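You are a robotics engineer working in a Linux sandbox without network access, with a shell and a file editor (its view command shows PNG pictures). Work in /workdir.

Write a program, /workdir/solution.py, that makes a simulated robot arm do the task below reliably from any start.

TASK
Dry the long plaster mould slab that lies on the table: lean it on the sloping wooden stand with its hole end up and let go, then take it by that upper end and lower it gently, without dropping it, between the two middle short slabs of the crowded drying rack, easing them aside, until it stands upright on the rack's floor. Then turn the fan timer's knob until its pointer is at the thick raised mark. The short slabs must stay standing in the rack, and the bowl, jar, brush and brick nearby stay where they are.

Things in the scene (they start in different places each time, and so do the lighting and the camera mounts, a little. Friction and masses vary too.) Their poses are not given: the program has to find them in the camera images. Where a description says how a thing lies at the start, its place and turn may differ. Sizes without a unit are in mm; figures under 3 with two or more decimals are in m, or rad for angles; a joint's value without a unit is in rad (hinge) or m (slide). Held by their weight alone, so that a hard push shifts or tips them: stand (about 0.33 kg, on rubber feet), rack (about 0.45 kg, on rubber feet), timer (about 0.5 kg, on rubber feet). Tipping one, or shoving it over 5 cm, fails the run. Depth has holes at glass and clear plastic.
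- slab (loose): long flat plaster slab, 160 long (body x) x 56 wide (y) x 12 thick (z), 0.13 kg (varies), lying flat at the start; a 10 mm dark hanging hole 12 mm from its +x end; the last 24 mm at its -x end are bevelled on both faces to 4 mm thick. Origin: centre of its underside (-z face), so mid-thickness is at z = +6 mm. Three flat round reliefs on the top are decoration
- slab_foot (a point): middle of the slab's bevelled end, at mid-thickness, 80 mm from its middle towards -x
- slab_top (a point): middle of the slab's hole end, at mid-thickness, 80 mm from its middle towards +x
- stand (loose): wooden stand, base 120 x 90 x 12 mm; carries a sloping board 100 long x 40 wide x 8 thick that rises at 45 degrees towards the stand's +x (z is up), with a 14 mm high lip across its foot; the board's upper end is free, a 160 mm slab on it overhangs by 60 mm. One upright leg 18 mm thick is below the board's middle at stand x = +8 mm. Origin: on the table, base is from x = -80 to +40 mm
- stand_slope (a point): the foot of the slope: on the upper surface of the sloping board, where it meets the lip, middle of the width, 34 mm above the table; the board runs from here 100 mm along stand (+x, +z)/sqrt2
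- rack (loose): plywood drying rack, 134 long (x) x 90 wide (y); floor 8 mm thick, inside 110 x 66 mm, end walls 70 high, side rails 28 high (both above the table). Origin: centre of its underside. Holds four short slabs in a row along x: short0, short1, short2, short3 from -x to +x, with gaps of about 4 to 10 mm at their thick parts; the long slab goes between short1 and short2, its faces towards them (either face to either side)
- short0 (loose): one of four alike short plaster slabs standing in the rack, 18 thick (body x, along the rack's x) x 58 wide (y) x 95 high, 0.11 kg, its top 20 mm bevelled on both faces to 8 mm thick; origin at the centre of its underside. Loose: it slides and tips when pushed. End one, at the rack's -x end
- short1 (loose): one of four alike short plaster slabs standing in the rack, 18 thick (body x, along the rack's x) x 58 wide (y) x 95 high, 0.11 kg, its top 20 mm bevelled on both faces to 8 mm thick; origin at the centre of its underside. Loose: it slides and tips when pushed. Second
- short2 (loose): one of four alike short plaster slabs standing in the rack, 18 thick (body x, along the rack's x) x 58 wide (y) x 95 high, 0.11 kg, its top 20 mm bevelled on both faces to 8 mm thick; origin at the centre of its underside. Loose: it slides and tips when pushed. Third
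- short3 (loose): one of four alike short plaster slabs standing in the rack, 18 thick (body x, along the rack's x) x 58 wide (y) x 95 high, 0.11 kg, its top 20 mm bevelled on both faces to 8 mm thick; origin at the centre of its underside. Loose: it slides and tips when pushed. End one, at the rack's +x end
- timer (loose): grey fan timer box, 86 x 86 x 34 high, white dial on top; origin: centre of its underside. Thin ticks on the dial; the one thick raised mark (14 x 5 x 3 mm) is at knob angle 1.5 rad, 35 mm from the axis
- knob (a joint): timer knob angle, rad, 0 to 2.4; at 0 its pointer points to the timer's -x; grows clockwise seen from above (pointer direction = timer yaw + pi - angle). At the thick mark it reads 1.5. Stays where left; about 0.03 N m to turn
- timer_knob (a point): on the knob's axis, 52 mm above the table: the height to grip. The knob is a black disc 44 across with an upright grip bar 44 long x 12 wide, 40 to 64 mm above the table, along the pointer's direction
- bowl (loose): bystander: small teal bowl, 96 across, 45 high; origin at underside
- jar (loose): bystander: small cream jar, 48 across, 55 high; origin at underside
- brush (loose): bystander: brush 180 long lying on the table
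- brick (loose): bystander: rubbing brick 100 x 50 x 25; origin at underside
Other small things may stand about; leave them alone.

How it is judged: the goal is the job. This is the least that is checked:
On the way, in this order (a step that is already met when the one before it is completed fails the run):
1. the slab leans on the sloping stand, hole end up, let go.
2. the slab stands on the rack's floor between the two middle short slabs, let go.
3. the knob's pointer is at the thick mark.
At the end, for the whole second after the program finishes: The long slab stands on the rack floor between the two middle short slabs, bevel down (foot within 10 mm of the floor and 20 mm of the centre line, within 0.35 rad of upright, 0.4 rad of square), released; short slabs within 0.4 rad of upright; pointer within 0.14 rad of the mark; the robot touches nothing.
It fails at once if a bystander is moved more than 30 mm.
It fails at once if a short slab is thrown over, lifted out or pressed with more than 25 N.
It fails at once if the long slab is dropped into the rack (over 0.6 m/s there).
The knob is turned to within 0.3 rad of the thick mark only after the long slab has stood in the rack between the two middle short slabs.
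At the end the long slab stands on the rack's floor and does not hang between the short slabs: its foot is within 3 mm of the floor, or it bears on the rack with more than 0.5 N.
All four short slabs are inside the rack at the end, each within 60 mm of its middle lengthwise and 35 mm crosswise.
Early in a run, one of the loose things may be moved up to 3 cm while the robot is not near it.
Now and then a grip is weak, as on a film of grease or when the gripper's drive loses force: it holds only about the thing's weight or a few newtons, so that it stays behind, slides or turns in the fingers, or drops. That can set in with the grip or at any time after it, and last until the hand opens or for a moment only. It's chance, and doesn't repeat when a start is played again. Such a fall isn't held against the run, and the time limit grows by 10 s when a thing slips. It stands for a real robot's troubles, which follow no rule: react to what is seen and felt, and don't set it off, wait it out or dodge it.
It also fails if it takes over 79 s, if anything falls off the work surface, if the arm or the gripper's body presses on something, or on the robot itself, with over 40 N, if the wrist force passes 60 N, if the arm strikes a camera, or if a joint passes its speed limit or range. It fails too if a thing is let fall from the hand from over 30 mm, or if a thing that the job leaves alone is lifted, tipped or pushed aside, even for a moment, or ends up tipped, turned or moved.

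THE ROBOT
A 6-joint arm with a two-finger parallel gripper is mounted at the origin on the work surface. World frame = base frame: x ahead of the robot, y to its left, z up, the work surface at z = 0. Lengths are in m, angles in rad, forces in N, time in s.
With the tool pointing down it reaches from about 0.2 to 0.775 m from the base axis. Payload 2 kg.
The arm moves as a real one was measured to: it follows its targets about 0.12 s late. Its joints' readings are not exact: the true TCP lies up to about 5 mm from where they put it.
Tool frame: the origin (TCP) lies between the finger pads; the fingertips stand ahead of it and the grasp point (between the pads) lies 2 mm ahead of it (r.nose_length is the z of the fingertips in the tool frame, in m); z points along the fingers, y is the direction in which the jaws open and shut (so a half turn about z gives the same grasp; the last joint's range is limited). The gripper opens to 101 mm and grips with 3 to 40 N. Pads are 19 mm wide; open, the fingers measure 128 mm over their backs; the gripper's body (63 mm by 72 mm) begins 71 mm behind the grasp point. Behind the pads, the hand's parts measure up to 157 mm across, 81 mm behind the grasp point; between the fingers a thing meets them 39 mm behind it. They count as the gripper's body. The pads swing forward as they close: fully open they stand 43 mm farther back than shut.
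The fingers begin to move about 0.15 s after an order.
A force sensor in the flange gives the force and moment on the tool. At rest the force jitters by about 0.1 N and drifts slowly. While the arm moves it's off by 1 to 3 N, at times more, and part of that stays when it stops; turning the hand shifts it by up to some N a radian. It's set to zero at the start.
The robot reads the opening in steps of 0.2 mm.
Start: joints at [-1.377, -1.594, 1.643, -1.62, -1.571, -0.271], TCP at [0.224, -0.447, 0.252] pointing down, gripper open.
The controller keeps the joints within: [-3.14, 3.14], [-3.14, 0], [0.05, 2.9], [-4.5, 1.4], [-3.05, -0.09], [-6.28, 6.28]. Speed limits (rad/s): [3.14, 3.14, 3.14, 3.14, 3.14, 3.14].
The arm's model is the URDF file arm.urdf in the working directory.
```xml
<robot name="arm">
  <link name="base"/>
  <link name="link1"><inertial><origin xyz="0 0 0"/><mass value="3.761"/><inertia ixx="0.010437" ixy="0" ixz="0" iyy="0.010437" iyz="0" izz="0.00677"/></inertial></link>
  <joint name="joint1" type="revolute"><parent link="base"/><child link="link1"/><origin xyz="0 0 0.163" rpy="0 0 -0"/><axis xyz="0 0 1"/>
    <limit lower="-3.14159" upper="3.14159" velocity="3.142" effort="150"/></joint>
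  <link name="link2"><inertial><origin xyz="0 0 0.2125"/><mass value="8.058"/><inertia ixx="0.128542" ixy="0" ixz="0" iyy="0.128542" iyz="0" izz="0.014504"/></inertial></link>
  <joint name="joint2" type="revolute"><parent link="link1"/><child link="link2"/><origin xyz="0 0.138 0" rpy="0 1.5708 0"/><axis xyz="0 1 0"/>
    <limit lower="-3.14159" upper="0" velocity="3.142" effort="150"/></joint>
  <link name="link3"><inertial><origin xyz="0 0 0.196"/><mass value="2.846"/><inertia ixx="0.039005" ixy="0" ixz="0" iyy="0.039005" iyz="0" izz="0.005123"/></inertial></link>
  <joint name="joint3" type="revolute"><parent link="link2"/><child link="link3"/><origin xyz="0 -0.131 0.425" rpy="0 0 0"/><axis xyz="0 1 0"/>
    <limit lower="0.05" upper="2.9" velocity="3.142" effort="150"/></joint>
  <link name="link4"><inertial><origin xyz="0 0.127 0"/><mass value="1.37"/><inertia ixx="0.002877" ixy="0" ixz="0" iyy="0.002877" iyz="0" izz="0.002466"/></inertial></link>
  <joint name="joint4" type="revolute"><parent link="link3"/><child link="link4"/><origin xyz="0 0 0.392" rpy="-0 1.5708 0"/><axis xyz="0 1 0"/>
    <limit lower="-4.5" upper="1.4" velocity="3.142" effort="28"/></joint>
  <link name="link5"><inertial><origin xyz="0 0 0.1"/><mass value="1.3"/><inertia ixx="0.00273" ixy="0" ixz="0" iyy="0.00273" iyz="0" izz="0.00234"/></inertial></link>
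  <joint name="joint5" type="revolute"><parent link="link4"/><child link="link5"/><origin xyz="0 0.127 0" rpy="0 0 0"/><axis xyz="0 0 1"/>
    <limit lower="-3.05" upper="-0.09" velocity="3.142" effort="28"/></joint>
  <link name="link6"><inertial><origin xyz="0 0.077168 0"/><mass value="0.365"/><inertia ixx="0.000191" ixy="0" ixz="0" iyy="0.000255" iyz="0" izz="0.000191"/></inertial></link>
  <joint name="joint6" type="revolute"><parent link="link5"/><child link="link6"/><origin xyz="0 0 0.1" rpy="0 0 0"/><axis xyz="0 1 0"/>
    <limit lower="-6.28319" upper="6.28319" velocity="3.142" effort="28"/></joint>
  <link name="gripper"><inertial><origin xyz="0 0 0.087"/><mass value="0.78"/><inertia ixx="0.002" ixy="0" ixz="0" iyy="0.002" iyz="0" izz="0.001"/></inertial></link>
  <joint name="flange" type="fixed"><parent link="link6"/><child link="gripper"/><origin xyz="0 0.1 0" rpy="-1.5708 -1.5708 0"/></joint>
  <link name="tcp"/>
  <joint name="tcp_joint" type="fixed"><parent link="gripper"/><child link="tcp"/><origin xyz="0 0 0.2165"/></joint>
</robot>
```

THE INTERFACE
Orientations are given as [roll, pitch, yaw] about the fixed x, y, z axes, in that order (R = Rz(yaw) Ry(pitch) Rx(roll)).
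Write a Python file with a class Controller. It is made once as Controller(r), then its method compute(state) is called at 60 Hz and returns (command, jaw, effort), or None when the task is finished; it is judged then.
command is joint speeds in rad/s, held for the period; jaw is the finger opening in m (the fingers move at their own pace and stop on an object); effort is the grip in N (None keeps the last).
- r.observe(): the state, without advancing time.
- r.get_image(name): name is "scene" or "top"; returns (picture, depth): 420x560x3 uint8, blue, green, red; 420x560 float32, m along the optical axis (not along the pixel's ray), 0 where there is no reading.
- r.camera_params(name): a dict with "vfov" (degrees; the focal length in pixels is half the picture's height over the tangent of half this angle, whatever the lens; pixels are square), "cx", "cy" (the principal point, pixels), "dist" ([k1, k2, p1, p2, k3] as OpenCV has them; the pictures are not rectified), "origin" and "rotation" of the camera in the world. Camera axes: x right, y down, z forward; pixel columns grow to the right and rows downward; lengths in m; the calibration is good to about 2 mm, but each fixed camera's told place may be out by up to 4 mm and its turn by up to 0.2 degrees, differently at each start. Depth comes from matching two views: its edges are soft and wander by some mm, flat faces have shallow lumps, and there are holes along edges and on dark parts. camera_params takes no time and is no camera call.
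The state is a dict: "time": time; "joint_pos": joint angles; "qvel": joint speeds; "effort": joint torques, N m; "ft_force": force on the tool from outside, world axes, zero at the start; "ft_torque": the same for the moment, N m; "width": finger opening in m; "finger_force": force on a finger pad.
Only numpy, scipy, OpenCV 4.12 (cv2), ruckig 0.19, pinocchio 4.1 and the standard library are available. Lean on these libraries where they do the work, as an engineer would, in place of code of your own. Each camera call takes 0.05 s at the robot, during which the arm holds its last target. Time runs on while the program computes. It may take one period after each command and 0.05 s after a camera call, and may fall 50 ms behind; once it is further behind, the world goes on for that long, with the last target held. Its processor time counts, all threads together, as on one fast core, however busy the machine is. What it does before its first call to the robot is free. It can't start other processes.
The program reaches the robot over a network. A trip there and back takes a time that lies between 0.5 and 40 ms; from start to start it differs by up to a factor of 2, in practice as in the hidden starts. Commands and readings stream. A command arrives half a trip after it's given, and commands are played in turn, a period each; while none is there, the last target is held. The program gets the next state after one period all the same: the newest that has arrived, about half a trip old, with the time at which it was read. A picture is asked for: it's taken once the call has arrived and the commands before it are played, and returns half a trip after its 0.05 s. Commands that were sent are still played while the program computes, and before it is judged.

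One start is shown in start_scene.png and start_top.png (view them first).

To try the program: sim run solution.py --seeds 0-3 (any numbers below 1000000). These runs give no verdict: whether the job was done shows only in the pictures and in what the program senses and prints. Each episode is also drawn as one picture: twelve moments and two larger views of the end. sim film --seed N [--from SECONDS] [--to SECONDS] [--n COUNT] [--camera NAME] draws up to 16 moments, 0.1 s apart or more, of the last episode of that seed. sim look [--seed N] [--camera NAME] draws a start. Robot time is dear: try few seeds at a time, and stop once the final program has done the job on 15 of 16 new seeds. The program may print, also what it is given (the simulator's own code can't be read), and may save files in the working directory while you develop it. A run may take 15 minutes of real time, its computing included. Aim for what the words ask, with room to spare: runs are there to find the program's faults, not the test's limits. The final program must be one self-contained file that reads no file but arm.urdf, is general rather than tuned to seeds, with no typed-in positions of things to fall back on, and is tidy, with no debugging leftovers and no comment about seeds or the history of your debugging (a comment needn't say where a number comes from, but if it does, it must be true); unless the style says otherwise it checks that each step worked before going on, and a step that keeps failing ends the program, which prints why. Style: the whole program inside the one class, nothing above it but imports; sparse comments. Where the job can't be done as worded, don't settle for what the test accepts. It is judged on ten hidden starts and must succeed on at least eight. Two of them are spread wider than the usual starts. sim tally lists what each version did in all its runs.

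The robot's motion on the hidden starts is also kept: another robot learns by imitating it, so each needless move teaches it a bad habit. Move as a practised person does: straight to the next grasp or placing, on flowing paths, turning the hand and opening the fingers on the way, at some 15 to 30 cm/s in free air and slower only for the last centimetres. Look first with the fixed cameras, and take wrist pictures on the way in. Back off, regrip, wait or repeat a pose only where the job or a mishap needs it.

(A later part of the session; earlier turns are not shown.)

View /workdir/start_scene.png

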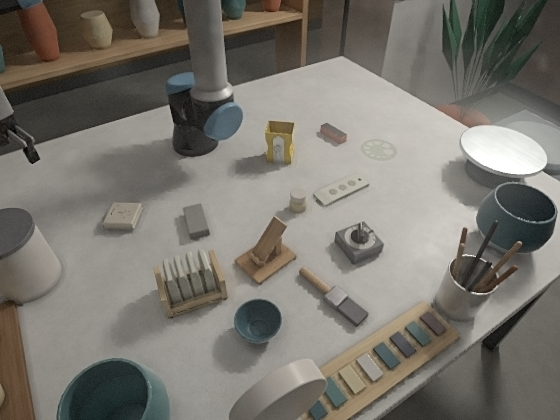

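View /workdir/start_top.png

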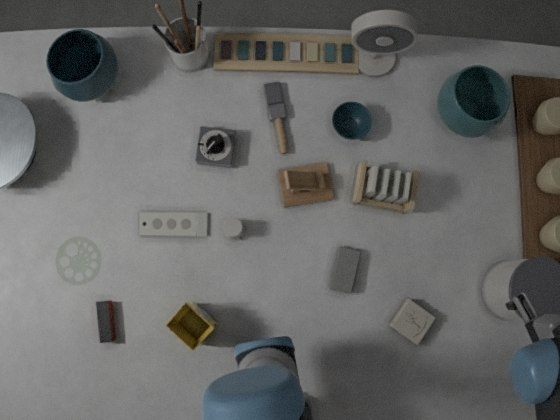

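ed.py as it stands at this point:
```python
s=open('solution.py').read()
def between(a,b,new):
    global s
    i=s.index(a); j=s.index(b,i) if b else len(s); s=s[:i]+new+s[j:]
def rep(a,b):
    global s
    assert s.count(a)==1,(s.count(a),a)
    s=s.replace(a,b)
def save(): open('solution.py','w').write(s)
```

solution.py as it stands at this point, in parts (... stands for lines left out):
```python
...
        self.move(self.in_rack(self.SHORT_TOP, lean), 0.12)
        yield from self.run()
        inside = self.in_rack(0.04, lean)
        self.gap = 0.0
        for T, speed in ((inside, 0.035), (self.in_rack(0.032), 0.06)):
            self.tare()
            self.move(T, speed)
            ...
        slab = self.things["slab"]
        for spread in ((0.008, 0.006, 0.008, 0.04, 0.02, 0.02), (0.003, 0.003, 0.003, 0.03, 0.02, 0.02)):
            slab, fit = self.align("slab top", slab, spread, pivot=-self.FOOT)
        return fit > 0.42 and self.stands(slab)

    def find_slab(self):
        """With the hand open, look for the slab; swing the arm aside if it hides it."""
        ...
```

```bash
cd /workdir; python - <<'E'
from ed import *
rep("        self.gap = 0.0\n        for T, speed","        self.gap = 0.005 * np.sign(lean)\n        for T, speed")
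rep("        return fit > 0.42 and self.stands(slab)\n","""        if fit > 0.42 and self.stands(slab):
            return True
        return self.search_slab(0.65, False) and self.stands(self.things["slab"])
""")
save()
E
cat solution.py | head -520; awk 'length>120' solution.py | wc -l
```

```bash
cd /workdir; tail -n +521 solution.py
```

```text
from itertools import product
from types import SimpleNamespace

import cv2
import numpy as np
import pinocchio as pin
from ruckig import InputParameter, Ruckig, Trajectory
from scipy import ndimage
from scipy.spatial import ConvexHull
from scipy.stats import qmc


class Controller:
    CELL = 0.005
    MAP_CORNER = np.array([0.12, -0.60])
    MAP_SHAPE = (144, 240)
    PROFILE = np.arange(-30, 31) / 3.0
    DT = 1 / 60
    UP = np.array([0.0, 0.0, 1.0])
    FIRM, LIGHT = 30.0, 8.0
    MARK = 1.5
    FOOT = np.array([-0.08, 0.0, 0.0])
    FLOOR, SHORT_TOP = 0.008, 0.103

    def __init__(self, r):
        self.r = r
        cv2.setNumThreads(1)
        self.model = pin.buildModelFromUrdf("arm.urdf")
        self.data = self.model.createData()
        self.tcp_frame = self.model.getFrameId("tcp")
        self.grid = np.dstack([*(self.MAP_CORNER[:, None, None] + self.CELL * np.indices(self.MAP_SHAPE)), np.zeros(self.MAP_SHAPE)])
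        self.build_shapes()
        self.state = r.observe()
        self.cameras = [self.open_camera(name) for name in ("top", "scene")]
        self.q = np.array(self.state["joint_pos"])
        self.goal = self.forward(self.q)
        self.home = self.goal.copy()
        self.legs, self.pace = [], 1.0
        self.jaw, self.effort = self.state["width"], self.LIGHT
        self.wrench, self.zero = np.zeros(6), np.zeros(6)
        self.bias = np.zeros(3)
        self.things, self.fits = {}, {}
        self.grip, self.angle, self.gap = None, None, 0.0
        self.mishap, self.doubly_seen = False, False
        self.job = self.work()

    def compute(self, state):
        self.state = state
        self.wrench += 0.5 * (np.r_[state["ft_force"], state["ft_torque"]] - self.wrench)
        try:
            next(self.job)
        except StopIteration:
            return None
        except RuntimeError as reason:
            print("Stopped:", reason)
            return None
        return self.joint_speeds(), self.jaw, self.effort

    # ---- the job ----

    def work(self):
        self.survey()
        leaned = False
        for _ in range(10):
            place = self.slab_place()
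            leaned = leaned or place == "stand"
            if leaned and place == "rack":
                if (yield from self.set_timer()):
                    print("Done: the slab stands in the rack and the pointer is at the mark.")
                    return
                done = False
            elif leaned and self.things["slab"].rotation[2, 0] > 0.62:
                done = (yield from self.take_by_end()) and (yield from self.put_in_rack())
            else:
                done = (yield from self.pick_up()) and (yield from self.lean_on_stand())
            if not done:
                print("The slab is not where it should be; looking for it.")
                self.mishap = self.mishap or leaned
                yield from self.find_slab()
        raise RuntimeError("the slab could not be stood in the rack")

    def slab_place(self):
        slab, slope = self.things["slab"], self.things["stand"] * self.slope
        x, y, z = slope.actInv(slab.act(self.FOOT))
        if slab.rotation[:, 0] @ slope.rotation[:, 0] > 0.985 and abs(x) < 0.01 and abs(y) < 0.014 and abs(z) < 0.012:
            return "stand"
        return "rack" if self.stands(slab) else "elsewhere"

    def stands(self, slab):
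        return self.in_gap(slab) and slab.rotation[2, 0] > np.cos(0.31) and slab.act(self.FOOT)[2] < self.FLOOR + 0.003

    def in_gap(self, slab):
        x, y, z = self.things["rack"].actInv(slab.act(self.FOOT))
        return slab.rotation[2, 0] > 0.88 and abs(x - self.gap) < 0.012 and abs(y) < 0.009 and z < self.SHORT_TOP - 0.01

    def on_stand(self, grip, up_slope=0.0, off_board=0.0):
        """The slab's pose on the slope, with the face that the hand is on uppermost."""
        roll = np.pi * (grip.rotation[2, 2] > 0)
        return self.things["stand"] * self.slope * self.pose((0.08 + up_slope, 0, 0.006 + off_board), (roll, 0, 0))

    def side_grasp(self):
        """The grasp across the slab's width with room for the hand, here and at the stand."""
        slab, terrain = self.things["slab"], ndimage.maximum_filter(self.terrain, 3)
        down = -slab.rotation[:, 2] * np.sign(slab.rotation[2, 2])
        options = []
        for shift, tilt in product((0, -0.015, 0.015, -0.03, 0.03, -0.045, 0.045, 0.06), (0, -0.3, 0.3, -0.6, 0.6, -0.9, 0.9)):
            pointing = pin.exp3(tilt * slab.rotation[:, 1]) @ down
            tips = slab.act(np.array([0.004 + shift, 0, 0])) + (0.0015 - 0.01 * abs(np.sin(tilt))) * down
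            grasp = self.hand_pose(tips, pointing, slab.rotation[:, 1], 0.056)
            grip = grasp.actInv(self.to_robot(slab))
            points = self.apply(self.to_vision(grasp), np.vstack([self.hand_points(w) for w in (0.06, 0.078)]))
            height = self.height_at(terrain, points)
            intrusion = np.max((height + 0.003 - points[:, 2]) * (height > 0.011))
            leans = np.arccos([-pointing[2], -(self.on_stand(grip) * grip.inverse()).rotation[2, 2]] * np.array(0.99999))
            options.append((30 * intrusion + abs(shift) + 0.1 * abs(tilt) + np.maximum(leans - 0.85, 0).sum(), grasp))
        cost, grasp = min(options, key=lambda option: option[0])
        if cost > 1:
            raise RuntimeError("the slab lies where the hand cannot take it")
        return grasp

    def pick_up(self):
        self.jaw = 0.078
        self.travel(self.backed(self.side_grasp(), 0.045), avoid=self.things["slab"])
        yield from self.run(0.22)
        if self.things["slab"].translation[2] < 0.008:
            self.look(self.cameras[1:])
            self.refresh("slab", self.cameras[1:])
        self.move(self.side_grasp(), 0.12)
        yield from self.run(0.05)
        if not (yield from self.close(0.056)):
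            return False
        self.grip = self.goal.actInv(self.to_robot(self.things["slab"]))
        self.grip.translation[1] = 0
        self.look()
        self.refresh("stand")
        return True

    def lean_on_stand(self):
        def hand(up_slope, off_board):
            return self.to_robot(self.on_stand(self.grip, up_slope, off_board)) * self.grip.inverse()

        self.travel(hand(0.018, 0.026), self.UP, grip=self.grip)
        if not (yield from self.carry(0.056)):
            return False
        self.look()
        self.refresh("stand")
        expected = self.held_slab()
        self.see_grip((0.012, 0.008, 0.008, 0.02, 0.1, 0.02))
        normal = expected.rotation[:, 2]
        self.shift_bias(normal * np.clip(normal @ (self.held_slab().translation - expected.translation), -0.003, 0.003))
        self.tare()
        self.move(hand(0.003, 0.002), 0.09)
        if not (yield from self.run(0.12, lambda: self.force()[2] > 5)):
            self.move(hand(0.0, -0.002), 0.01)
            yield from self.run(0, lambda: self.force()[2] > 2.5)
        self.halt()
        yield from self.release(0.078)
        self.look()
        return self.confirm_slab(self.on_stand(self.grip), (0.008, 0.008, 0.002, 0.02, 0.02, 0.08))

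    def take_by_end(self):
        slab = self.things["slab"]
        normal = slab.rotation[:, 2] * np.sign(slab.rotation[2, 2])
        tips = slab.act(np.array([0.052, 0, 0])) + 0.003 * normal[2] * normal
        grasp = self.hand_pose(tips, -slab.rotation[:, 0], normal, 0.012)
        self.travel(self.backed(grasp, 0.04), -self.goal.rotation[:, 2], slab.rotation[:, 0], avoid=slab)
        yield from self.run(0.8)
        self.jaw = 0.042
        yield from self.run(0.25)
        self.move(grasp, 0.1)
        yield from self.run(0.05)
        if not (yield from self.close(0.012)):
            return False
        self.grip = self.goal.actInv(self.to_robot(slab))
        self.grip.translation[1] -= self.grip.act(np.array([0.065, 0, 0]))[1]
        if not self.in_gap(slab):
            self.look()
            self.refresh("rack")
        return True

    def in_rack(self, foot_height, lean=0.0):
        """The tool pose that holds the slab in line with the gap."""
        foot = (self.gap + (foot_height - self.SHORT_TOP) * np.tan(lean), 0, foot_height)
        axis = self.to_robot(self.things["rack"] * self.pose(foot, (0, lean - np.pi / 2, 0)))
        options = [axis * self.pose(-self.FOOT, (roll, 0, 0)) * self.grip.inverse() for roll in (0, np.pi)]
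        return max(options, key=lambda T: np.trace(T.rotation.T @ self.goal.rotation))

    def put_in_rack(self):
        for attempt in range(3):
            slab = self.held_slab()
            if attempt == 0 and self.in_gap(slab):
                self.move(self.in_rack(max(slab.act(self.FOOT)[2], self.FLOOR + 0.01)), 0.06)
                yield from self.run()
            elif not (yield from self.bring_over_gap(doubtful=attempt > 0)):
                return False
            self.tare()
            yield from self.run(0.15)
            outcome = yield from self.lower()
            if outcome != "blocked":
                break
        else:
            raise RuntimeError("the slab does not go between the short slabs")
        yield from self.release(0.036)
        self.look()
        seen = self.confirm_slab(self.held_slab(), (0.008, 0.001, 0.006, 0.04, 0.08, 0.01))
        foot = self.things["slab"].act(self.FOOT)[2]
        if outcome == "floor" and foot < self.FLOOR + 0.009:
            self.things["slab"].translation[2] += self.FLOOR - foot
        self.doubly_seen = False
        return seen and self.slab_place() == "rack"

    def bring_over_gap(self, doubtful):
        x, y, z = self.things["rack"].actInv(self.held_slab().act(self.FOOT))
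        if abs(x) < 0.055 and abs(y) < 0.035 and z < self.SHORT_TOP + 0.01:
            self.move(self.backed(self.goal, self.SHORT_TOP + 0.025 - z), 0.1)
            yield from self.run()
            self.look()
            self.refresh("rack")
            self.mishap = True
        self.gap, lean = self.find_gap()
        self.travel(self.in_rack(self.SHORT_TOP + 0.03), self.UP, grip=self.grip)
        if not (yield from self.carry(0.012)):
            return False
        if doubtful or not self.grip_unchanged():
            if not (yield from self.show_slab()):
                return False
        if abs(lean) > 0.1:
            yield from self.ease_upright(lean)
        else:
            self.move(self.in_rack(self.SHORT_TOP + 0.004), 0.08)
        return True

    def ease_upright(self, lean):
        """Go in between short slabs that have been knocked aslant, and set them up with the long one."""
        self.move(self.in_rack(self.SHORT_TOP, lean), 0.12)
        yield from self.run()
        inside = self.in_rack(0.04, lean)
        self.gap = 0.005 * np.sign(lean)
        for T, speed in ((inside, 0.035), (self.in_rack(0.032), 0.06)):
            self.tare()
            self.move(T, speed)
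            if (yield from self.run(0, lambda: np.linalg.norm(self.force()) > 12)):
                self.halt()

    def grip_unchanged(self):
        """Check the hanging slab. The wrist hides it from the top camera, so its sideways place is kept."""
        self.look(self.cameras[1:])
        expected, pads = self.held_slab(), np.array([0.06, 0, 0])
        seen, fit = self.align("slab", expected, (0.006, 0.0007, 0.006, 0.01, 0.004, 0.004), self.cameras[1:], pivot=pads)
        for slide in (0, -0.011, -0.022):
            other, score = self.align("slab", expected * self.pose((slide, 0, 0)), (0.007, 0.0007, 0.006, 0.01, 0.004, 0.1),
                                      self.cameras[1:], pivot=pads)
            slip = expected.actInv(other)
            if score > fit + 0.055 and (abs(slip.translation[0]) > 0.007 or abs(slip.rotation[1, 0]) > 0.04):
                return False
        if fit > 0.42:
            self.adopt_grip(seen)
        return fit > 0.42

    def show_slab(self):
        """Tip the hand out of the top camera's way, measure the slab with both cameras, and tip back."""
        foot = self.pose((self.goal * self.grip).act(self.FOOT))
        away = np.sign(self.cameras[0].T.translation[1] - foot.translation[1])
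        self.move(foot * self.pose((0, 0, 0.01), (0.25 * away, 0, 0)) * foot.inverse() * self.goal, 0.15)
        if not (yield from self.carry(0.012)):
            return False
        self.look()
        self.see_grip((0.01, 0.007, 0.005, 0.015, 0.01, 0.08), slipped=True)
        self.move(self.in_rack(self.SHORT_TOP + 0.02), 0.15)
        return (yield from self.carry(0.012))

    def lower(self):
        """Feed the slab down, slower the harder it is held back, until the floor is felt."""
        floor = self.goal.translation[2] - (self.held_slab().act(self.FOOT)[2] - self.FLOOR)
        speed, drag, stuck, outcome = 0.02, 0.0, 0, None
        while outcome is None:
            left, push = self.goal.translation[2] - floor, self.force()[2]
            stuck = stuck + 1 if push > 8 else 0
            if left < 0.045:
                self.effort = self.LIGHT
            if left > 0.008:
                drag = push
            if left < 0.008 and push > drag + 4:
                outcome = "floor"
            elif left < -0.007 or self.state["width"] < 0.006:
                outcome = "slipped"
            elif stuck > 20 or push > 14:
                outcome = "blocked"
            speed += 0.3 * (np.clip(4 * (left - 0.003), 0.01, 0.065) * np.clip(1.2 - push / 10, 0, 1) - speed)
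            self.goal.translation[2] -= speed * self.DT
            yield
        self.halt()
        if outcome == "blocked":
            self.effort = self.FIRM
        return outcome

    def set_timer(self):
        """Turn the knob to the mark. False, with the knob left alone, if the slab no longer stands."""
        for attempt in range(4):
            square = yield from self.grip_knob()
            if attempt == 0 and not self.doubly_seen and not self.slab_stands():
                return False
            if square:
                turn = pin.exp3((self.angle - self.MARK) * self.UP)
                self.move(pin.SE3(turn @ self.goal.rotation, self.goal.translation), 0.24)
                yield from self.run()
                square = abs(self.state["width"] - 0.012) < 0.0015 and self.state["finger_force"] > 10
            yield from self.release(0.036)
            self.move(self.backed(self.goal, 0.09), 0.2)
            yield from self.run()
            self.look()
            self.refresh("timer")
            seen, felt = self.read_knob(), self.dial_angle(self.goal)
            if seen is None and not square:
                yield from self.step_aside(0.4)
                self.look()
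                seen = self.read_knob()
                if seen is None:
                    raise RuntimeError("the knob's pointer is not to be seen")
            self.angle = felt if square and (seen is None or abs(seen - felt) < 0.2) else seen
            if abs(self.angle - self.MARK) < 0.06:
                return True
        raise RuntimeError("the knob could not be turned to the mark")

    def grip_knob(self):
        self.refresh("timer")
        timer = self.things["timer"]
        across = timer.rotation @ (np.sin(self.angle), np.cos(self.angle), 0)
        grasp = self.hand_pose(timer.act(np.array([0, 0, 0.048])), -self.UP, across, 0.012)
        self.jaw = 0.036
        if np.linalg.norm((grasp.translation - self.goal.translation)[:2]) < 0.02:
            self.move(self.backed(grasp, 0.035), 0.15)
        else:
            if np.linalg.norm(self.things["slab"].act(-self.FOOT) - self.goal.translation) < 0.04:
                yield from self.withdraw()
            self.travel(self.backed(grasp, 0.035), self.UP, avoid=self.things["slab"])
        yield from self.run(0.25)
        self.move(grasp, 0.1)
        yield from self.run(0.05)
        return (yield from self.close(0.012, 20.0))

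    def slab_stands(self):
        """With the arm away from the rack, both cameras show how high the slab's top is."""
        self.look()
        slab = self.things["slab"]
        for spread in ((0.008, 0.006, 0.008, 0.04, 0.02, 0.02), (0.003, 0.003, 0.003, 0.03, 0.02, 0.02)):
            slab, fit = self.align("slab top", slab, spread, pivot=-self.FOOT)
        if fit > 0.42 and self.stands(slab):
            return True
        return self.search_slab(0.65, False) and self.stands(self.things["slab"])

    def find_slab(self):
        """With the hand open, look for the slab; swing the arm aside if it hides it."""
        yield from self.release(max(self.state["width"], 0.04))
        for share in (0, 0.5, 1):
            if share:
                yield from self.step_aside(share)
            yield from self.settle()
            self.look()
            for name in ("stand", "rack"):
                self.refresh(name)
            if self.search_slab(0.8 if share == 0 else 0.65, share == 1):
                return
        raise RuntimeError("the slab was lost and is not to be seen")

    # ---- the hand ----

    def reach(self, width):
        """How far the fingertips stand ahead of the TCP; they swing on links of about 55 mm."""
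        return self.r.nose_length - 0.0549 + np.sqrt(0.055 ** 2 - (0.0033 + min(width, 0.101) / 2) ** 2)

    def hand_pose(self, tips, pointing, across, width):
        """The tool pose that has the fingertips at a seen point, by the shorter turn of the hand."""
        options = [np.c_[np.cross(y, pointing), y, pointing] for y in (across, -across)]
        rotation = max(options, key=lambda R: np.trace(R.T @ self.goal.rotation))
        return self.to_robot(pin.SE3(rotation, tips - self.reach(width) * pointing))

    def backed(self, T, distance):
        return T * self.pose((0, 0, -distance))

    def to_robot(self, T):
        return pin.SE3(T.rotation, T.translation - self.bias)

    def to_vision(self, T):
        return pin.SE3(T.rotation, T.translation + self.bias)

    def tare(self):
        self.zero = self.wrench.copy()

    def force(self):
        return (self.wrench - self.zero)[:3]

    def close(self, size, effort=FIRM):
        """Shut lightly, giving way if the swinging tips touch down, then squeeze."""
        self.jaw, self.effort = 0.0, self.LIGHT
        widths = []
        for tick in range(120):
            widths.append(self.state["width"])
            pointing = self.goal.rotation[:, 2]
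            if tick == 10:
                self.tare()
            pressed = tick > 10 and -self.force() @ pointing > 6
            if pressed:
                self.goal.translation -= 0.012 * self.DT * pointing
            elif tick > 18 and widths[-4] - widths[-1] < 0.0003 and (self.state["finger_force"] > 2 or tick > 50):
                break
            yield
        self.effort = effort
        yield
        return abs(self.state["width"] - size) < 0.005

    def release(self, width):
        self.jaw = width
        for _ in range(60):
            yield
            if self.state["width"] > width - 0.008:
                break

    def step_aside(self, share):
        """Clear the cameras' view by going that share of the way to where the arm began."""
        if self.goal.translation[2] < self.home.translation[2] - 0.02:
            yield from self.withdraw()
        aside = self.goal.translation + share * (self.home.translation - self.goal.translation)
        aside[2] = max(self.home.translation[2], self.goal.translation[2])
        across = self.goal.rotation[:, 1] * (1, 1, 0)
        rotation = self.hand_pose(aside, -self.UP, across / np.linalg.norm(across), 0).rotation
        self.travel(pin.SE3(rotation, aside), -self.goal.rotation[:, 2], np.zeros(3))
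        yield from self.run()

    def withdraw(self):
        self.move(self.backed(self.goal, 0.04), 0.2)
        yield from self.run(0.32)

    def carry(self, size):
        if (yield from self.run(0, lambda: self.state["width"] < size - 0.005)):
            for self.pace in np.linspace(1, 0, 18):
                yield
            self.goal, self.legs, self.pace = self.target(), [], 1.0
        yield from self.settle()
        return self.state["width"] > size - 0.005

    def held_slab(self):
        return self.to_vision(self.goal * self.grip)

    def see_grip(self, spread, slipped=False):
        """Measure the slab in the hand; search farther if it may have slid or turned between the pads."""
        seen, fit = self.align("slab", self.held_slab(), spread)
        if slipped or fit < 0.55:
            pads = self.pose((0, 0, self.reach(self.state["width"]) - 0.008))
            for slide, turn in product((-0.03, -0.015, 0, 0.015), np.linspace(-0.6, 0.6, 9)):
                grip = pads * self.pose(rpy=(0, turn, 0)) * pads.inverse() * self.grip * self.pose((slide, 0, 0))
                other, score = self.align("slab", self.to_vision(self.goal * grip), spread)
                if score > fit + 0.01:
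                    seen, fit = other, score
            seen, fit = self.align("slab", seen, np.array(spread) / 2)
        if fit > 0.4:
            self.adopt_grip(seen)
        return fit

    def adopt_grip(self, seen):
        """The jaws centre the slab, so an offset along them is the disagreement of arm and cameras."""
        self.grip = self.goal.actInv(self.to_robot(seen))
        gripped = self.grip.act(np.array([self.grip.inverse().translation[0], 0, 0]))
        self.shift_bias(gripped[1] * self.goal.rotation[:, 1])

    def shift_bias(self, shift):
        self.bias = self.bias + shift
        self.grip.translation -= shift @ self.goal.rotation

    # ---- motion: overlapping legs that add up to the goal pose ----

    def forward(self, q):
        pin.framesForwardKinematics(self.model, self.data, q)
        return self.data.oMf[self.tcp_frame].copy()

    def target(self):
        position, rotation = self.goal.translation.copy(), self.goal.rotation
        for leg in self.legs[::-1]:
            done = leg.timing.at_time(min(leg.time, leg.timing.duration))[0][0]
            rest = np.array([np.interp(done, leg.progress, column) for column in leg.rest.T])
            position -= rest[:3]
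            rotation = pin.exp3(-rest[3:]) @ rotation
        return pin.SE3(rotation, position)

    def joint_speeds(self):
        for leg in self.legs:
            leg.time += self.pace * self.DT
        self.legs = [leg for leg in self.legs if leg.time < leg.timing.duration]
        target, q = self.target(), self.q.copy()
        for _ in range(2):
            T = self.forward(q)
            jac = pin.computeFrameJacobian(self.model, self.data, q, self.tcp_frame, pin.LOCAL_WORLD_ALIGNED)
            error = np.r_[target.translation - T.translation, pin.log3(target.rotation @ T.rotation.T)]
            q += np.linalg.solve(jac.T @ jac + 1e-5 * np.eye(6), jac.T @ error)
        q = np.clip(q, self.model.lowerPositionLimit + 0.03, self.model.upperPositionLimit - 0.03)
        step = (q - self.q) / max(1, abs(q - self.q).max() / (2.5 * self.DT))
        self.q = self.q + step
        return step / self.DT

    def follow(self, points, turned, T, speed):
        """Start a leg through points; turned is the share of the turn to T that is made at each."""
        turn = pin.log3(T.rotation @ self.goal.rotation.T)
        rest = np.c_[points[-1] - points, np.outer(1 - turned, turn)]
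        steps = np.linalg.norm(np.diff(rest, axis=0) * (1, 1, 1, 0.17, 0.17, 0.17), axis=1)
        progress = np.r_[0, np.cumsum(steps + 1e-9)]
        limits, timing = InputParameter(1), Trajectory(1)
        limits.current_position, limits.target_position = [0.0], [progress[-1]]
        limits.max_velocity, limits.max_acceleration, limits.max_jerk = [speed], [0.8], [5.0]
        Ruckig(1).calculate(limits, timing)
        self.legs.append(SimpleNamespace(rest=rest, progress=progress, timing=timing, time=0.0))
        self.goal = T.copy()

    def move(self, T, speed):
        self.follow(np.array([self.goal.translation, T.translation]), np.array([0.0, 1.0]), T, speed)

    def travel(self, T, leave=None, arrive=UP, grip=None, avoid=None):
        """Start on the shortest arch to T that keeps the hand, and the slab in it, clear of things."""
        terrain = self.terrain.copy()
        if avoid is not None:
            self.stamp(terrain, self.apply(avoid, self.shapes["slab"].points))
15
```

```text
        low_things = ndimage.maximum_filter(np.minimum(terrain, 0.045), 15)
        terrain = ndimage.gaussian_filter(np.maximum(ndimage.maximum_filter(terrain, 7), low_things), 1)
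        body = self.hand_points(self.jaw if grip is None else self.state["width"])
        if grip is not None:
            body = np.vstack([body, self.apply(grip, self.box(np.linspace(-0.08, 0.08, 7), (-0.028, 0, 0.028), (0,)))])
        a, b = self.goal.translation, T.translation
        s = np.linspace(0, 1, 201)[:, None]
        turned = (s * s * (3 - 2 * s))[:, 0]
        turn = pin.log3(T.rotation @ self.goal.rotation.T)
        swept = np.array([body @ (pin.exp3(u * turn) @ self.goal.rotation).T for u in turned[::5]])
        lifts = (0.01, 0.03, 0.06, 0.09, 0.13, 0.18, 0.24)
        arches = []
        for first, last in product(lifts, lifts):
            out = a + (first * leave if leave is not None else (b - a) * (0.3, 0.3, 0) + (first - lifts[0]) * self.UP)
            path = (1 - s) ** 3 * a + 3 * s * (1 - s) ** 2 * out + 3 * s * s * (1 - s) * (b + last * arrive) + s ** 3 * b
            points = swept + path[::5, None] + self.bias
            intrusion = np.maximum(self.height_at(terrain, points) + 0.018 - points[..., 2], 0).max(1)
            steps = np.linalg.norm(np.diff(path[::5], axis=0), axis=1)
            arches.append((steps @ (1 + 300 * (intrusion[1:] + intrusion[:-1])), path))
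        self.follow(min(arches, key=lambda arch: arch[0])[1], turned, T, 0.29)

    def hand_points(self, width):
        tip, half = self.reach(width), width / 2
        rows = [(0.01, half, tip), (0.01, half + 0.014, tip), (0.012, half + 0.022, tip - 0.035),
                (0.015, 0.05 + 0.56 * half, -0.079), (0.032, 0.036, -0.069), (0.045, 0.045, -0.2)]
        return np.vstack([self.box((-x, x), (-y, y), (z,)) for x, y, z in rows])

    def cells(self, points):
        index = np.rint((points[..., :2] - self.MAP_CORNER) / self.CELL).astype(int)
        return tuple(np.clip(index[..., k], 0, self.MAP_SHAPE[k] - 1) for k in range(2))

    def height_at(self, terrain, points):
        return terrain[self.cells(points)]

    def stamp(self, terrain, points):
        np.maximum.at(terrain, self.cells(points), points[:, 2])

    def run(self, lead=0.0, stop=None):
        """Follow the legs until lead seconds before their end. True as soon as stop() holds."""
        while any(leg.timing.duration - leg.time > lead for leg in self.legs):
            if stop and stop():
                return True
            yield
        return False

    def halt(self):
        self.goal, self.legs = self.forward(np.array(self.state["joint_pos"])), []

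    def settle(self):
        for _ in range(20):
            if abs(self.q - self.state["joint_pos"]).max() < 0.001:
                break
            yield

    # ---- finding things ----

    def survey(self):
        self.look()
        height = self.height_map()
        sightings = {name: self.detect(name, height) for name in self.templates}
        self.reconcile_cameras(sightings.values())
        for name, seen in sightings.items():
            self.things[name] = self.align(name, seen[1], (0.008, 0.008, 0, 0, 0, 0.08))[0]
        self.reconcile_cameras([[self.align(name, T, (0.002, 0.002, 0, 0, 0, 0.02), [cam], 1)[0] for cam in self.cameras]
                                for name, T in self.things.items()])
        for name, T in self.things.items():
            self.things[name], self.fits[name] = self.align(name, T, (0.003, 0.003, 0, 0, 0, 0.03), rounds=1)
            if self.fits[name] < 0.3:
                raise RuntimeError(f"the {name} was not found")
        quarters = [self.things["timer"] * self.pose(rpy=(0, 0, k * np.pi / 2)) for k in range(4)]
        self.things["timer"] = max(quarters, key=self.mark_contrast)
        self.angle = self.read_knob()
        if self.angle is None:
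            raise RuntimeError("the knob's pointer is not to be seen")
        self.remember_scene(height)

    def remember_scene(self, height):
        """Keep the height map and each camera's depth as they would be without the slab."""
        under_slab = self.footprint("slab", self.things["slab"]) & (height < 0.02)
        self.terrain = np.where(under_slab, 0, ndimage.median_filter(height, 3))
        for cam in self.cameras:
            outline = self.project(cam, self.apply(self.things["slab"], self.box((-0.088, 0.088), (-0.036, 0.036), (-0.006, 0.006))))[0]
            covered = cv2.fillConvexPoly(np.zeros(cam.depth.shape, np.uint8), cv2.convexHull(np.int32(outline)), 1) > 0
            cam.empty = cam.depth.copy()
            cam.empty[covered] = -cam.T.translation[2] / (cam.rays[covered] @ cam.T.rotation[2])

    def detect(self, name, height):
        """A thing's pose on the table as each camera has it."""
        found = []
        matches = self.candidates(name, height, 4)
        for misfit, T in matches:
            if misfit > matches[0][0] + 0.12:
                break
            starts = [T * self.pose((0, 0, 0.006), (0, 0, yaw)) for yaw in (0, np.pi)] if name == "slab" else [T]
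            for start in starts:
                poses, fits = zip(*[self.align(name, start, (0.013, 0.013, 0, 0, 0, 0.14), [cam]) for cam in self.cameras])
                hole = np.clip(self.hole_contrast(poses[0])[0], 0, 0.4) if name == "slab" else 0
                found.append((np.mean(fits) + hole - misfit, poses))
        return max(found, key=lambda match: match[0])[1]

    def refresh(self, name, cameras=None):
        """Fit a thing on the table again; search farther if it has been moved."""
        old = self.things[name]
        T, fit = self.align(name, old, (0.004, 0.004, 0, 0, 0, 0.04), cameras)
        if fit < 0.85 * self.fits[name]:
            for x, y in product((-0.022, 0, 0.022), repeat=2):
                other, score = self.align(name, old * self.pose((x, y, 0)), (0.013, 0.013, 0, 0, 0, 0.2), cameras)
                if score > fit + 0.03:
                    T, fit = other, score
        if name != "slab" and np.linalg.norm(T.translation - old.translation) > 0.004:
            source = self.apply(old * T.inverse(), self.grid)
            moved = self.height_at(self.terrain, source) * self.footprint(name, T)
            self.terrain = np.maximum(self.terrain * ~self.footprint(name, old), moved)
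        self.things[name] = T

    def footprint(self, name, T):
        local, outline = self.apply(T.inverse(), self.grid)[..., :2], self.shapes[name].points[:, :2]
        return ((local > outline.min(0) - 0.008) & (local < outline.max(0) + 0.008)).all(-1)

    def confirm_slab(self, expected, spread):
        self.things["slab"], fit = self.align("slab", expected, spread)
        return fit > 0.42 and self.seen_through(self.things["slab"]) < 0.2

    def seen_through(self, slab):
        """The share of the slab's face at which the cameras see something farther away."""
        points = self.apply(slab, self.box(np.linspace(-0.07, 0.07, 15), (-0.016, 0, 0.016), (0,)))
        misses = []
        for cam in self.cameras:
            uv, distance = self.project(cam, points)
            depth = self.sample(cam.depth, uv[None], cv2.INTER_NEAREST)[0]
            if abs(slab.actInv(cam.T.translation)[2]) > 0.25:
                misses += list((depth > distance + 0.005)[depth > distance - 0.04])
        return np.mean(misses) if misses else 0.0

    def new_surfaces(self):
        """Clouds of points that stand in front of the remembered scene and are not the hand or a known thing."""
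        clouds = []
        for cam in self.cameras:
            valid = (cam.depth > 0) & (cam.empty > 0)
            nearer = cv2.blur(np.where(valid, np.clip(cam.empty - cam.depth, -0.015, 0.015), 0), (3, 3)) > 0.006
            nearer = cv2.morphologyEx(np.uint8(nearer), cv2.MORPH_OPEN, np.ones((4, 4), np.uint8)) > 0
            clouds.append(self.apply(cam.T, (cam.rays * cam.depth[..., None])[nearer & valid]))
        points = np.vstack(clouds)
        keep = (points[:, 2] > 0.004) & (points[:, 2] < 0.27) & (np.hypot(points[:, 0], points[:, 1]) > 0.22)
        x, y, z = self.apply(self.to_vision(self.goal).inverse(), points).T
        keep &= (z > self.reach(self.state["width"]) + 0.008) | (np.hypot(1.6 * x, y) > 0.075 - 0.5 * z)
        for name in ("stand", "rack", "timer"):
            shape = self.shapes[name]
            outside = self.apply(self.things[name].inverse(), points) @ shape.planes[:, :3].T + shape.planes[:, 3]
            keep &= np.maximum.reduceat(outside, shape.starts, axis=1).min(1) > 0.005
        points = points[keep]
        occupied = np.zeros(self.MAP_SHAPE, bool)
        occupied[self.cells(points)] = True
        labels = ndimage.label(ndimage.binary_dilation(occupied))[0][self.cells(points)]
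        sizes = np.bincount(labels, minlength=1)
        return [points[labels == k] for k in np.argsort(-sizes)[:3] if sizes[k] > 120]

    def slab_guesses(self, points):
        """Poses of a slab whose upper face would give these points."""
        weight = np.ones(len(points))
        for _ in range(8):
            centre = np.average(points, 0, weight)
            axes = np.linalg.eigh(np.cov(points.T, aweights=weight))[1][:, ::-1]
            weight = 1 / (1 + ((points - centre) @ axes[:, 2] / 0.004) ** 2) ** 2
        flat = (points[weight > 0.2] - centre) @ axes[:, :2]
        corners = cv2.boxPoints(cv2.minAreaRect(np.float32(flat)))
        side = max(corners[1] - corners[0], corners[2] - corners[1], key=np.linalg.norm)
        length = np.linalg.norm(side)
        along = axes[:, :2] @ side / length
        eyes = sum(cam.T.translation - centre for cam in self.cameras)
        normal = axes[:, 2] * np.sign(axes[:, 2] @ eyes)
        middle = centre + axes[:, :2] @ corners.mean(0) - 0.006 * normal
        slack = abs(0.16 - length) / 2
        return [pin.SE3(np.c_[end * along, np.cross(face * normal, end * along), face * normal], middle + shift * along)
                for end, face in product((1, -1), repeat=2) for shift in ((0, -slack, slack) if slack > 0.008 else (0,))]

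    def rack_guesses(self, points):
        """Poses of a slab that sticks out of one of the rack's gaps and reaches up to the highest of these points."""
        x, y, z = self.apply(self.things["rack"].inverse(), points).T
        peak = np.percentile(z, 98)
        if peak < 0.14 or abs(np.median(x)) > 0.1 or abs(np.median(y)) > 0.06:
            return []
        top = np.median(x[z > peak - 0.01])
        guesses = []
        for foot, roll in product((-0.05, -0.025, -0.007, 0, 0.007, 0.025, 0.05), (0, np.pi)):
            lean = np.arcsin(np.clip((top - foot) / 0.16, -0.7, 0.7))
            guesses.append(self.things["rack"] * self.pose((top, 0, peak - 0.002), (0, lean - np.pi / 2, 0))
                           * self.pose(self.FOOT, (roll, 0, 0)))
        return guesses

    def search_slab(self, needed, last_chance):
        """Fit the slab, in any pose, to the pictures. True if the best fit is good enough."""
        def judged(guess, spread):
            T, fit = self.align("slab", guess, spread)
            hole = np.clip(max(self.hole_contrast(T)), 0, 0.3)
            inside = [(abs(self.apply(T.inverse(), cloud)) < (0.086, 0.034, 0.014)).all(1).sum() for cloud in clouds]
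            return fit + 0.5 * hole + 0.15 * min(sum(inside) / 600, 1) - self.seen_through(T), T

        clouds = self.new_surfaces()
        guesses = [guess for cloud in clouds for guess in self.slab_guesses(cloud)]
        guesses += [self.things["slab"], self.things["stand"] * self.slope * self.pose((0.08, 0, 0.006))]
        guesses += [guess for cloud in clouds for guess in self.rack_guesses(cloud)]
        matches = sorted((judged(guess, (0.011, 0.008, 0.005, 0.1, 0.05, 0.08)) for guess in guesses), key=lambda m: -m[0])
        for _ in range(3):
            matches += [judged(T, (0.008, 0.004, 0.004, 0.12, 0.04, 0.04)) for _, T in matches[:3]]
            matches.sort(key=lambda match: -match[0])
        score, T = matches[0]
        if T.translation[2] < 0.011 and abs(T.rotation[2, 2]) > 0.98:
            yaw = np.arctan2(T.rotation[1, 0], T.rotation[0, 0])
            flat = self.pose((*T.translation[:2], 0.006), (np.pi * (T.rotation[2, 2] < 0), 0, yaw))
            score, T = max((score - 0.05, T), judged(flat, (0.005, 0.005, 0, 0, 0, 0.04)), key=lambda match: match[0])
        self.doubly_seen = all(len(self.edges(self.shapes["slab"], T, cam)[0]) > 70 for cam in self.cameras)
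        if score < needed or not (self.doubly_seen or last_chance or T.translation[2] < 0.007):
            return False
        self.things["slab"], self.fits["slab"] = self.align("slab", T, np.zeros(6), rounds=1)
        return True

    # ---- shapes (built in mm, used in m) ----

    @staticmethod
    def pose(p=(0, 0, 0), rpy=(0, 0, 0)):
        return pin.SE3(pin.rpy.rpyToMatrix(*map(float, rpy)), np.array(p, float))

    @staticmethod
    def apply(T, points):
        return points @ T.rotation.T + T.translation

    @staticmethod
    def box(xs, ys, zs):
        return np.array(list(product(xs, ys, zs)), float)

    def shape(self, parts, rings=(), screens=(), wooden=False):
        """Edge samples of convex parts and of flat rings (x, z, radius, facing); screens only hide."""
        hulls, points, tangents, facing = [], [], [], []
        for k, corners in enumerate([*parts, *screens]):
            hull = ConvexHull(corners / 1000)
            hulls.append(np.unique(hull.equations.round(7), axis=0))
            if k >= len(parts):
                continue
            for i, j in np.argwhere(hull.neighbors > np.arange(len(hull.neighbors))[:, None]):
                if hull.equations[i, :3] @ hull.equations[hull.neighbors[i, j], :3] > 0.98:
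                    continue
                a, b = hull.points[np.delete(hull.simplices[i], j)]
                length = np.linalg.norm(b - a)
                n = max(1, int(length / 0.005))
                points += [a + (b - a) * (s + 0.5) / n for s in range(n)]
                tangents += [(b - a) / length] * n
                facing += [0] * n
        for x, z, radius, side in rings:
            for a in np.linspace(0, 2 * np.pi, max(12, int(1.3 * radius)), endpoint=False):
                points.append(np.array([x + radius * np.cos(a), radius * np.sin(a), z]) / 1000)
                tangents.append([-np.sin(a), np.cos(a), 0])
                facing.append(side)
        return SimpleNamespace(planes=np.vstack(hulls), starts=np.cumsum([0] + [len(h) for h in hulls[:-1]]),
                               points=np.array(points), tangents=np.array(tangents), facing=np.array(facing),
                               mix=np.float32(np.eye(3) * 3 - 0.85 if wooden else np.eye(3)), faint=0.06 if wooden else 0.04)

    def build_shapes(self):
        box = self.box
        slab = np.vstack([box((-56, 80), (-28, 28), (-6, 6)), box((-80,), (-28, 28), (-2, 2))])
        holes = [(68, 6, 5, 1), (68, -6, 5, -1)]
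        reliefs = [(x, 6.5, 12, 1) for x in (-31, 3, 37)]
< truncated lines 263-274 >
...s),
            "stand": self.shape(stand, screens=[leg], wooden=True),
            "rack": self.shape(rack, screens=[box((-48, 48), (-29, 29), (8, 98))], wooden=True),
            "short": self.shape([short], screens=[short + (x, 0, 0) for x in (-25, 25)] + rack[2:]),
            "timer": self.shape([case], [(0, 35.5, 37, 1), (0, 38, 22, 1)], [hub]),
        }
        upper = self.shapes["slab top"] = self.shape([slab], holes)
        keep = upper.points[:, 0] > 0.018
        upper.points, upper.tangents, upper.facing = upper.points[keep], upper.tangents[keep], upper.facing[keep]
        self.templates = {
            "slab": self.height_templates([slab + (0, 0, 6)], np.pi),
            "stand": self.height_templates(stand, 2 * np.pi),
            "rack": self.height_templates(rack + [box((-48, 48), (-29, 29), (8, 95))], np.pi),
            "timer": self.height_templates([case, box((-16, 16), (-16, 16), (34, 52))], np.pi / 2),
        }
        self.trials = 2 * qmc.Halton(6, scramble=False).random(1200) - 1
        self.trials[0] = 0

    def height_templates(self, parts, period):
        """For each yaw, the spectra that give a masked squared difference against the height map."""
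        rows, cols = self.MAP_SHAPE
        grid = np.stack(np.meshgrid(np.fft.fftfreq(rows, 1 / rows), np.fft.fftfreq(cols, 1 / cols),
                                    indexing="ij"), -1) * self.CELL * 1000
        yaws, spectra = np.arange(0, period - 0.01, np.pi / 18), []
        for yaw in yaws:
            xy = grid @ self.pose(rpy=(0, 0, yaw)).rotation[:2, :2]
            height = np.zeros(self.MAP_SHAPE)
            for corners in parts:
                planes = ConvexHull(corners).equations
                z = -(xy @ planes[:, :2].T + planes[:, 3]) / np.where(abs(planes[:, 2]) < 1e-6, 1e-6, planes[:, 2])
                top, bottom = z[..., planes[:, 2] > -1e-6].min(-1), z[..., planes[:, 2] <= -1e-6].max(-1)
                height = np.maximum(height, np.where(top > bottom, top / 1000, 0))
            mask = ndimage.maximum_filter(height > 0, 5, mode="wrap").astype(float)
            height = ndimage.gaussian_filter(height, 0.8, mode="wrap")
            mask /= np.sum(mask * height ** 2)
            spectra.append([np.fft.rfft2(m).conj() for m in (mask, -2 * mask * height)])
        return SimpleNamespace(yaws=yaws, spectra=np.array(spectra, np.complex64), ceiling=height.max() * 1.3 + 0.01)

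    # ---- cameras ----

    def open_camera(self, name):
        p = self.r.camera_params(name)
        f = 210 / np.tan(np.radians(p["vfov"]) / 2)
        K = np.array([[f, 0, p["cx"]], [0, f, p["cy"]], [0, 0, 1]])
        dist = np.array(p["dist"], float)
        rays = cv2.initInverseRectificationMap(K, dist, np.eye(3), np.eye(3), (560, 420), cv2.CV_32FC2)[0]
        return SimpleNamespace(name=name, K=K, dist=dist, T=self.pose(p["origin"], p["rotation"]), scale=None,
                               rays=np.dstack([rays, np.ones((420, 560), np.float32)]))

    def look(self, cameras=None):
        for cam in cameras or self.cameras:
            picture, depth = self.r.get_image(cam.name)
            cam.colour = cv2.GaussianBlur(picture.astype(np.float32) + 25, (0, 0), 0.5)
            if cam.scale is None:
                cam.scale = self.depth_scale(cam, depth)
            cam.depth = cv2.medianBlur(depth, 3) * cam.scale
            cam.nearest = cv2.erode(np.where(cam.depth > 0, cam.depth, 9), np.ones((9, 9), np.uint8))

    def depth_scale(self, cam, depth):
        """The factor on depth that puts the table at z = 0."""
        points = self.apply(cam.T, cam.rays[::4, ::4] * depth[::4, ::4, None])
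        z = points[(abs(points[..., 2]) < 0.02) & (np.hypot(points[..., 0] - 0.45, points[..., 1]) < 0.35), 2]
        level = np.median(z[abs(z - np.median(z)) < 0.007])
        return np.float32(cam.T.translation[2] / (cam.T.translation[2] - level))

    def project(self, cam, points):
        local = self.apply(cam.T.inverse(), points)
        x, y = (local[:, :2] / local[:, 2:]).T
        k1, k2, p1, p2, k3 = cam.dist
        r2 = x * x + y * y
        radial = 1 + r2 * (k1 + r2 * (k2 + r2 * k3)) + 2 * (p1 * y + p2 * x)
        return np.c_[x * radial + p2 * r2, y * radial + p1 * r2] * cam.K[0, 0] + cam.K[:2, 2], local[:, 2]

    @staticmethod
    def sample(image, uv, mode=cv2.INTER_LINEAR):
        return cv2.remap(image, uv.astype(np.float32), None, mode, borderMode=cv2.BORDER_REPLICATE)

    def shade(self, cam, points):
        """Log brightness at world points; NaN where something is in the way."""
        uv, clear = self.sight(cam, points)
        return np.where(clear, np.log(self.sample(cam.colour, uv[None])[0].mean(-1)), np.nan)

    def sight(self, cam, points):
        uv, distance = self.project(cam, points)
        depth = self.sample(cam.depth, uv[None], cv2.INTER_NEAREST)[0]
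        return uv, (depth > distance - 0.06) | ((depth == 0) & (self.sample(cam.nearest, uv[None], cv2.INTER_NEAREST)[0] > distance - 0.1))

    def cloud(self, cam):
        return self.apply(cam.T, (cam.rays * cam.depth[..., None])[cam.depth > 0])

    def height_map(self):
        maps = []
        for cam in self.cameras:
            points = self.cloud(cam)
            i, j = np.rint((points[:, :2] - self.MAP_CORNER) / self.CELL).astype(int).T
            keep = (i >= 0) & (j >= 0) & (i < self.MAP_SHAPE[0]) & (j < self.MAP_SHAPE[1]) & (points[:, 2] < 0.2)
            height = np.full(np.prod(self.MAP_SHAPE), -1.0)
            np.maximum.at(height, (i * self.MAP_SHAPE[1] + j)[keep], points[keep, 2])
            maps.append(height.reshape(self.MAP_SHAPE))
        seen = np.array(maps) > -0.02
        return np.sum(maps * seen, 0) / np.maximum(seen.sum(0), 1)

    # ---- fitting shapes to the pictures ----

    def candidates(self, name, height, count):
        """The best matches of a thing's height template, as (misfit, pose)."""
        template = self.templates[name]
        height = np.minimum(height, template.ceiling).astype(np.float32)
        spectrum = template.spectra[:, 0] * np.fft.rfft2(height ** 2) + template.spectra[:, 1] * np.fft.rfft2(height)
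        misfit = 1 + np.fft.irfft2(spectrum)
        best, found = misfit.min(0), []
        for _ in range(count):
            i, j = np.unravel_index(best.argmin(), best.shape)
            xy = self.MAP_CORNER + self.CELL * np.array([i, j])
            found.append((best[i, j], self.pose((*xy, 0), (0, 0, template.yaws[misfit[:, i, j].argmin()]))))
            best[max(i - 8, 0):i + 9, max(j - 8, 0):j + 9] = np.inf
        return found

    def edges(self, shape, T, cam):
        """For each visible edge sample: its pixel shift per body twist, and the picture's edges across it."""
        eye = T.actInv(cam.T.translation)
        rays = eye - shape.points
        rays /= np.linalg.norm(rays, axis=1, keepdims=True)
        rate = rays @ shape.planes[:, :3].T + 1e-9
        reach = -(shape.points @ shape.planes[:, :3].T + shape.planes[:, 3] + 0.0002) / rate
        enter = np.maximum.reduceat(np.where(rate < 0, reach, 0), shape.starts, axis=1)
        leave = np.minimum.reduceat(np.where(rate > 0, reach, 9), shape.starts, axis=1)
        uv, visible = self.sight(cam, self.apply(T, shape.points))
        visible &= (enter >= leave).all(1) & ((shape.facing == 0) | (shape.facing * rays[:, 2] > 0.3))
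        if not visible.any():
            return np.zeros((0, 6)), np.zeros((0, len(self.PROFILE)), np.float32)
        points, uv = shape.points[visible], uv[visible]
        slope = np.stack([self.project(cam, self.apply(T, points + d))[0] - uv for d in 1e-4 * np.eye(3)], -1) / 1e-4
        along = np.einsum("nij,nj->ni", slope, shape.tangents[visible])
        along /= np.linalg.norm(along, axis=1, keepdims=True)
        across = along[:, ::-1] * (1, -1)
        shift = np.einsum("ni,nij->nj", across, slope)
        line = uv[:, None] + across[:, None] * self.PROFILE[:, None]
        profile = sum(self.sample(cam.colour, line + s * along[:, None]) for s in (-1.2, 0, 1.2)) / 3
        change = np.linalg.norm(cv2.filter2D(profile, -1, np.float32([[-1, -1, 0, 1, 1]]) / 2) @ shape.mix, axis=2)
        change /= profile.mean((1, 2))[:, None]
        peaks = change >= cv2.dilate(change, np.ones((1, 7), np.uint8))
        return np.c_[shift, np.cross(points, shift)], peaks * change ** 2 / (change ** 2 + shape.faint ** 2)

    def align(self, name, T, spread, cameras=None, rounds=2, pivot=np.zeros(3)):
        """Search around T, within spread (body x, y, z, then turns), for the pose that fits the edges."""
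        spread, moved = np.array(spread, float), np.zeros(6)
        size = len(self.PROFILE)
        for k in range(rounds):
            jac, peaks = map(np.vstack, zip(*[self.edges(self.shapes[name], T, cam) for cam in cameras or self.cameras]))
            if len(jac) < 20:
                return T, 0.0
            jac[:, 3:] -= np.cross(pivot, jac[:, :3])
            rows, twist = np.arange(len(jac)), np.zeros(6)
            for reach, count, blur in ((1, 1200, 0.9), (0.3, 300, 0.6))[k > 0:]:
                table = cv2.GaussianBlur(peaks, (19, 1), 3 * blur, borderType=cv2.BORDER_CONSTANT)[::2]
                twists = twist + self.trials[:count] * spread * reach
                index = np.clip(np.float32(3 * twists) @ np.float32(jac[::2].T) + size / 2, 0, size - 1).astype(np.int32)
                twist = twists[table.take(index + rows[:len(table)] * size).sum(1).argmax()]
            for _ in range(4):
                error = self.PROFILE - (jac @ twist)[:, None]
                support = peaks * np.exp(-error ** 2 / 0.8)
                pick = support.argmax(1)
                weight, scaled = support[rows, pick], jac * spread
                prior = 10 * (moved + twist) / np.maximum(spread, 1e-9)
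                twist = twist + spread * np.linalg.solve(scaled.T * weight @ scaled + 10 * np.eye(6),
                                                         scaled.T @ (weight * error[rows, pick]) - prior)
            turn = pin.exp3(twist[3:])
            T = T * pin.SE3(turn, twist[:3] + pivot - turn @ pivot)
            moved += twist
        return T, float(weight.sum() / (len(weight) + 10))

    def hole_contrast(self, T):
        ring = np.array([[0, 0, 0], [0, 0.012, 0], [0, -0.012, 0], [-0.011, 0, 0]])
        contrast = []
        for cam in self.cameras:
            side = np.sign(T.actInv(cam.T.translation)[2])
            shades = self.shade(cam, self.apply(T, ring + (0.068, 0, 0.006 * side)))
            contrast.append(np.median(shades[1:]) - shades[0])
        return np.nan_to_num(contrast)

    def reconcile_cameras(self, sightings):
        """Nudge both cameras, within their tolerances, until they agree on where the things stand."""
        rows, gaps = [], []
        for first, second in sightings:
            blocks = []
            for cam, sign in zip(self.cameras, (-1, 1)):
                ray = first.translation + (0, 0, 0.02) - cam.T.translation
                onto_table = np.c_[np.eye(2), -ray[:2] / ray[2]]
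                blocks.append(sign * onto_table @ np.c_[0.0025 * np.eye(3), -0.002 * pin.skew(ray)])
            rows.append(np.hstack(blocks))
            gaps.append((first.translation - second.translation)[:2])
        A, b = np.vstack(rows), np.concatenate(gaps)
        noise = np.full(len(b), 0.001)
        for _ in range(5):
            fix = A.T @ np.linalg.solve(A @ A.T + np.diag(noise ** 2), b)
            noise = np.hypot(0.0007, b - A @ fix)
        for cam, x in zip(self.cameras, fix.reshape(2, 6)):
            cam.T = pin.SE3(pin.exp3(0.002 * x[3:]) @ cam.T.rotation, cam.T.translation + 0.0025 * x[:3])

    def find_gap(self):
        """Where along the rack the two middle short slabs' tops part, and how the two lean."""
        leans = np.linspace(-0.56, 0.56, 15) if self.mishap else [0.0]
        places, size = np.arange(-0.075, 0.075, 0.001), len(self.PROFILE)
        options = []
        for lean, chunk in product(leans, np.array_split(places, 8)):
            chunk = chunk[(abs(chunk - 0.095 * np.sin(lean)) < 0.047) & (abs(chunk - 0.035 * np.tan(lean)) < 0.048)]
            if len(chunk) == 0:
                continue
            base = (chunk.mean() - 0.095 * np.sin(lean), 0, self.FLOOR + 0.009 * abs(np.sin(lean)))
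            T = self.things["rack"] * self.pose(base, (0, lean, 0)) * self.pose((0, 0, -self.FLOOR))
            jac, peaks = map(np.vstack, zip(*[self.edges(self.shapes["short"], T, cam) for cam in self.cameras]))
            table = cv2.GaussianBlur(np.vstack([peaks, np.zeros(size)]), (13, 1), 1.6, borderType=cv2.BORDER_CONSTANT)
            shift = jac[:, :3] @ (np.cos(lean), 0, np.sin(lean))
            index = np.clip(3 * np.outer(chunk - chunk.mean(), shift) + size / 2, 0, size - 1).astype(int)
            scores = table[np.arange(len(jac)), index].sum(1) / (len(jac) + 10)
            options += [(top, lean, score) for top, score in zip(chunk, scores)]
        top, lean, score = np.array(options).T
        link = np.zeros((len(top), len(top)), np.float32)
        for level in (top - 0.02 * np.sin(lean), top - 0.095 * np.sin(lean)):
            link[level[None] - level[:, None] < 0.0165] = -np.inf
        total, parents = score, []
        for _ in range(3):
            parents.append((total[:, None] + link).argmax(0))
            total = (total[:, None] + link).max(0) + score
        chain = [total.argmax()]
        for parent in parents[::-1]:
            chain.append(parent[chain[-1]])
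        return top[chain[1:3]].mean(), lean[chain[1:3]].mean()

    def dial_shades(self, timer, angles, radius, z):
        points = self.apply(timer, np.c_[-radius * np.cos(angles), radius * np.sin(angles), np.full(len(angles), z)])
        return np.array([self.shade(cam, points) for cam in self.cameras])

    def mark_contrast(self, timer):
        shades = sum(self.dial_shades(timer, self.MARK + np.array([-0.22, 0, 0.22]), r, 0.037) for r in (0.030, 0.033))
        return np.nansum(np.minimum(shades[:, 0], shades[:, 2]) - shades[:, 1])

    def read_knob(self):
        """The knob's angle, from the white line on its grip bar; None if glare or the arm hides it."""
        timer, angles, line = self.things["timer"], np.arange(-0.1, 2.5, 0.02), 0
        for radius in (0.005, 0.009, 0.013, 0.017):
            side = np.arctan2(0.004, radius)
            flanks = [self.dial_shades(timer, angles + s, np.hypot(0.004, radius), 0.0655) for s in (-side, side)]
            line = line + np.nansum(self.dial_shades(timer, angles, radius, 0.0655) - np.maximum(*flanks), 0)
        line = ndimage.gaussian_filter1d(line, 2)
        return angles[line.argmax()] if line.max() > 0.35 else None

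    def dial_angle(self, T):
        """The knob angle at which the bar lies along the x axis of T."""
        x, y, _ = self.things["timer"].actInv(T).rotation[:, 0]
        return (np.arctan2(-y, x) + 0.37) % np.pi - 0.37
```

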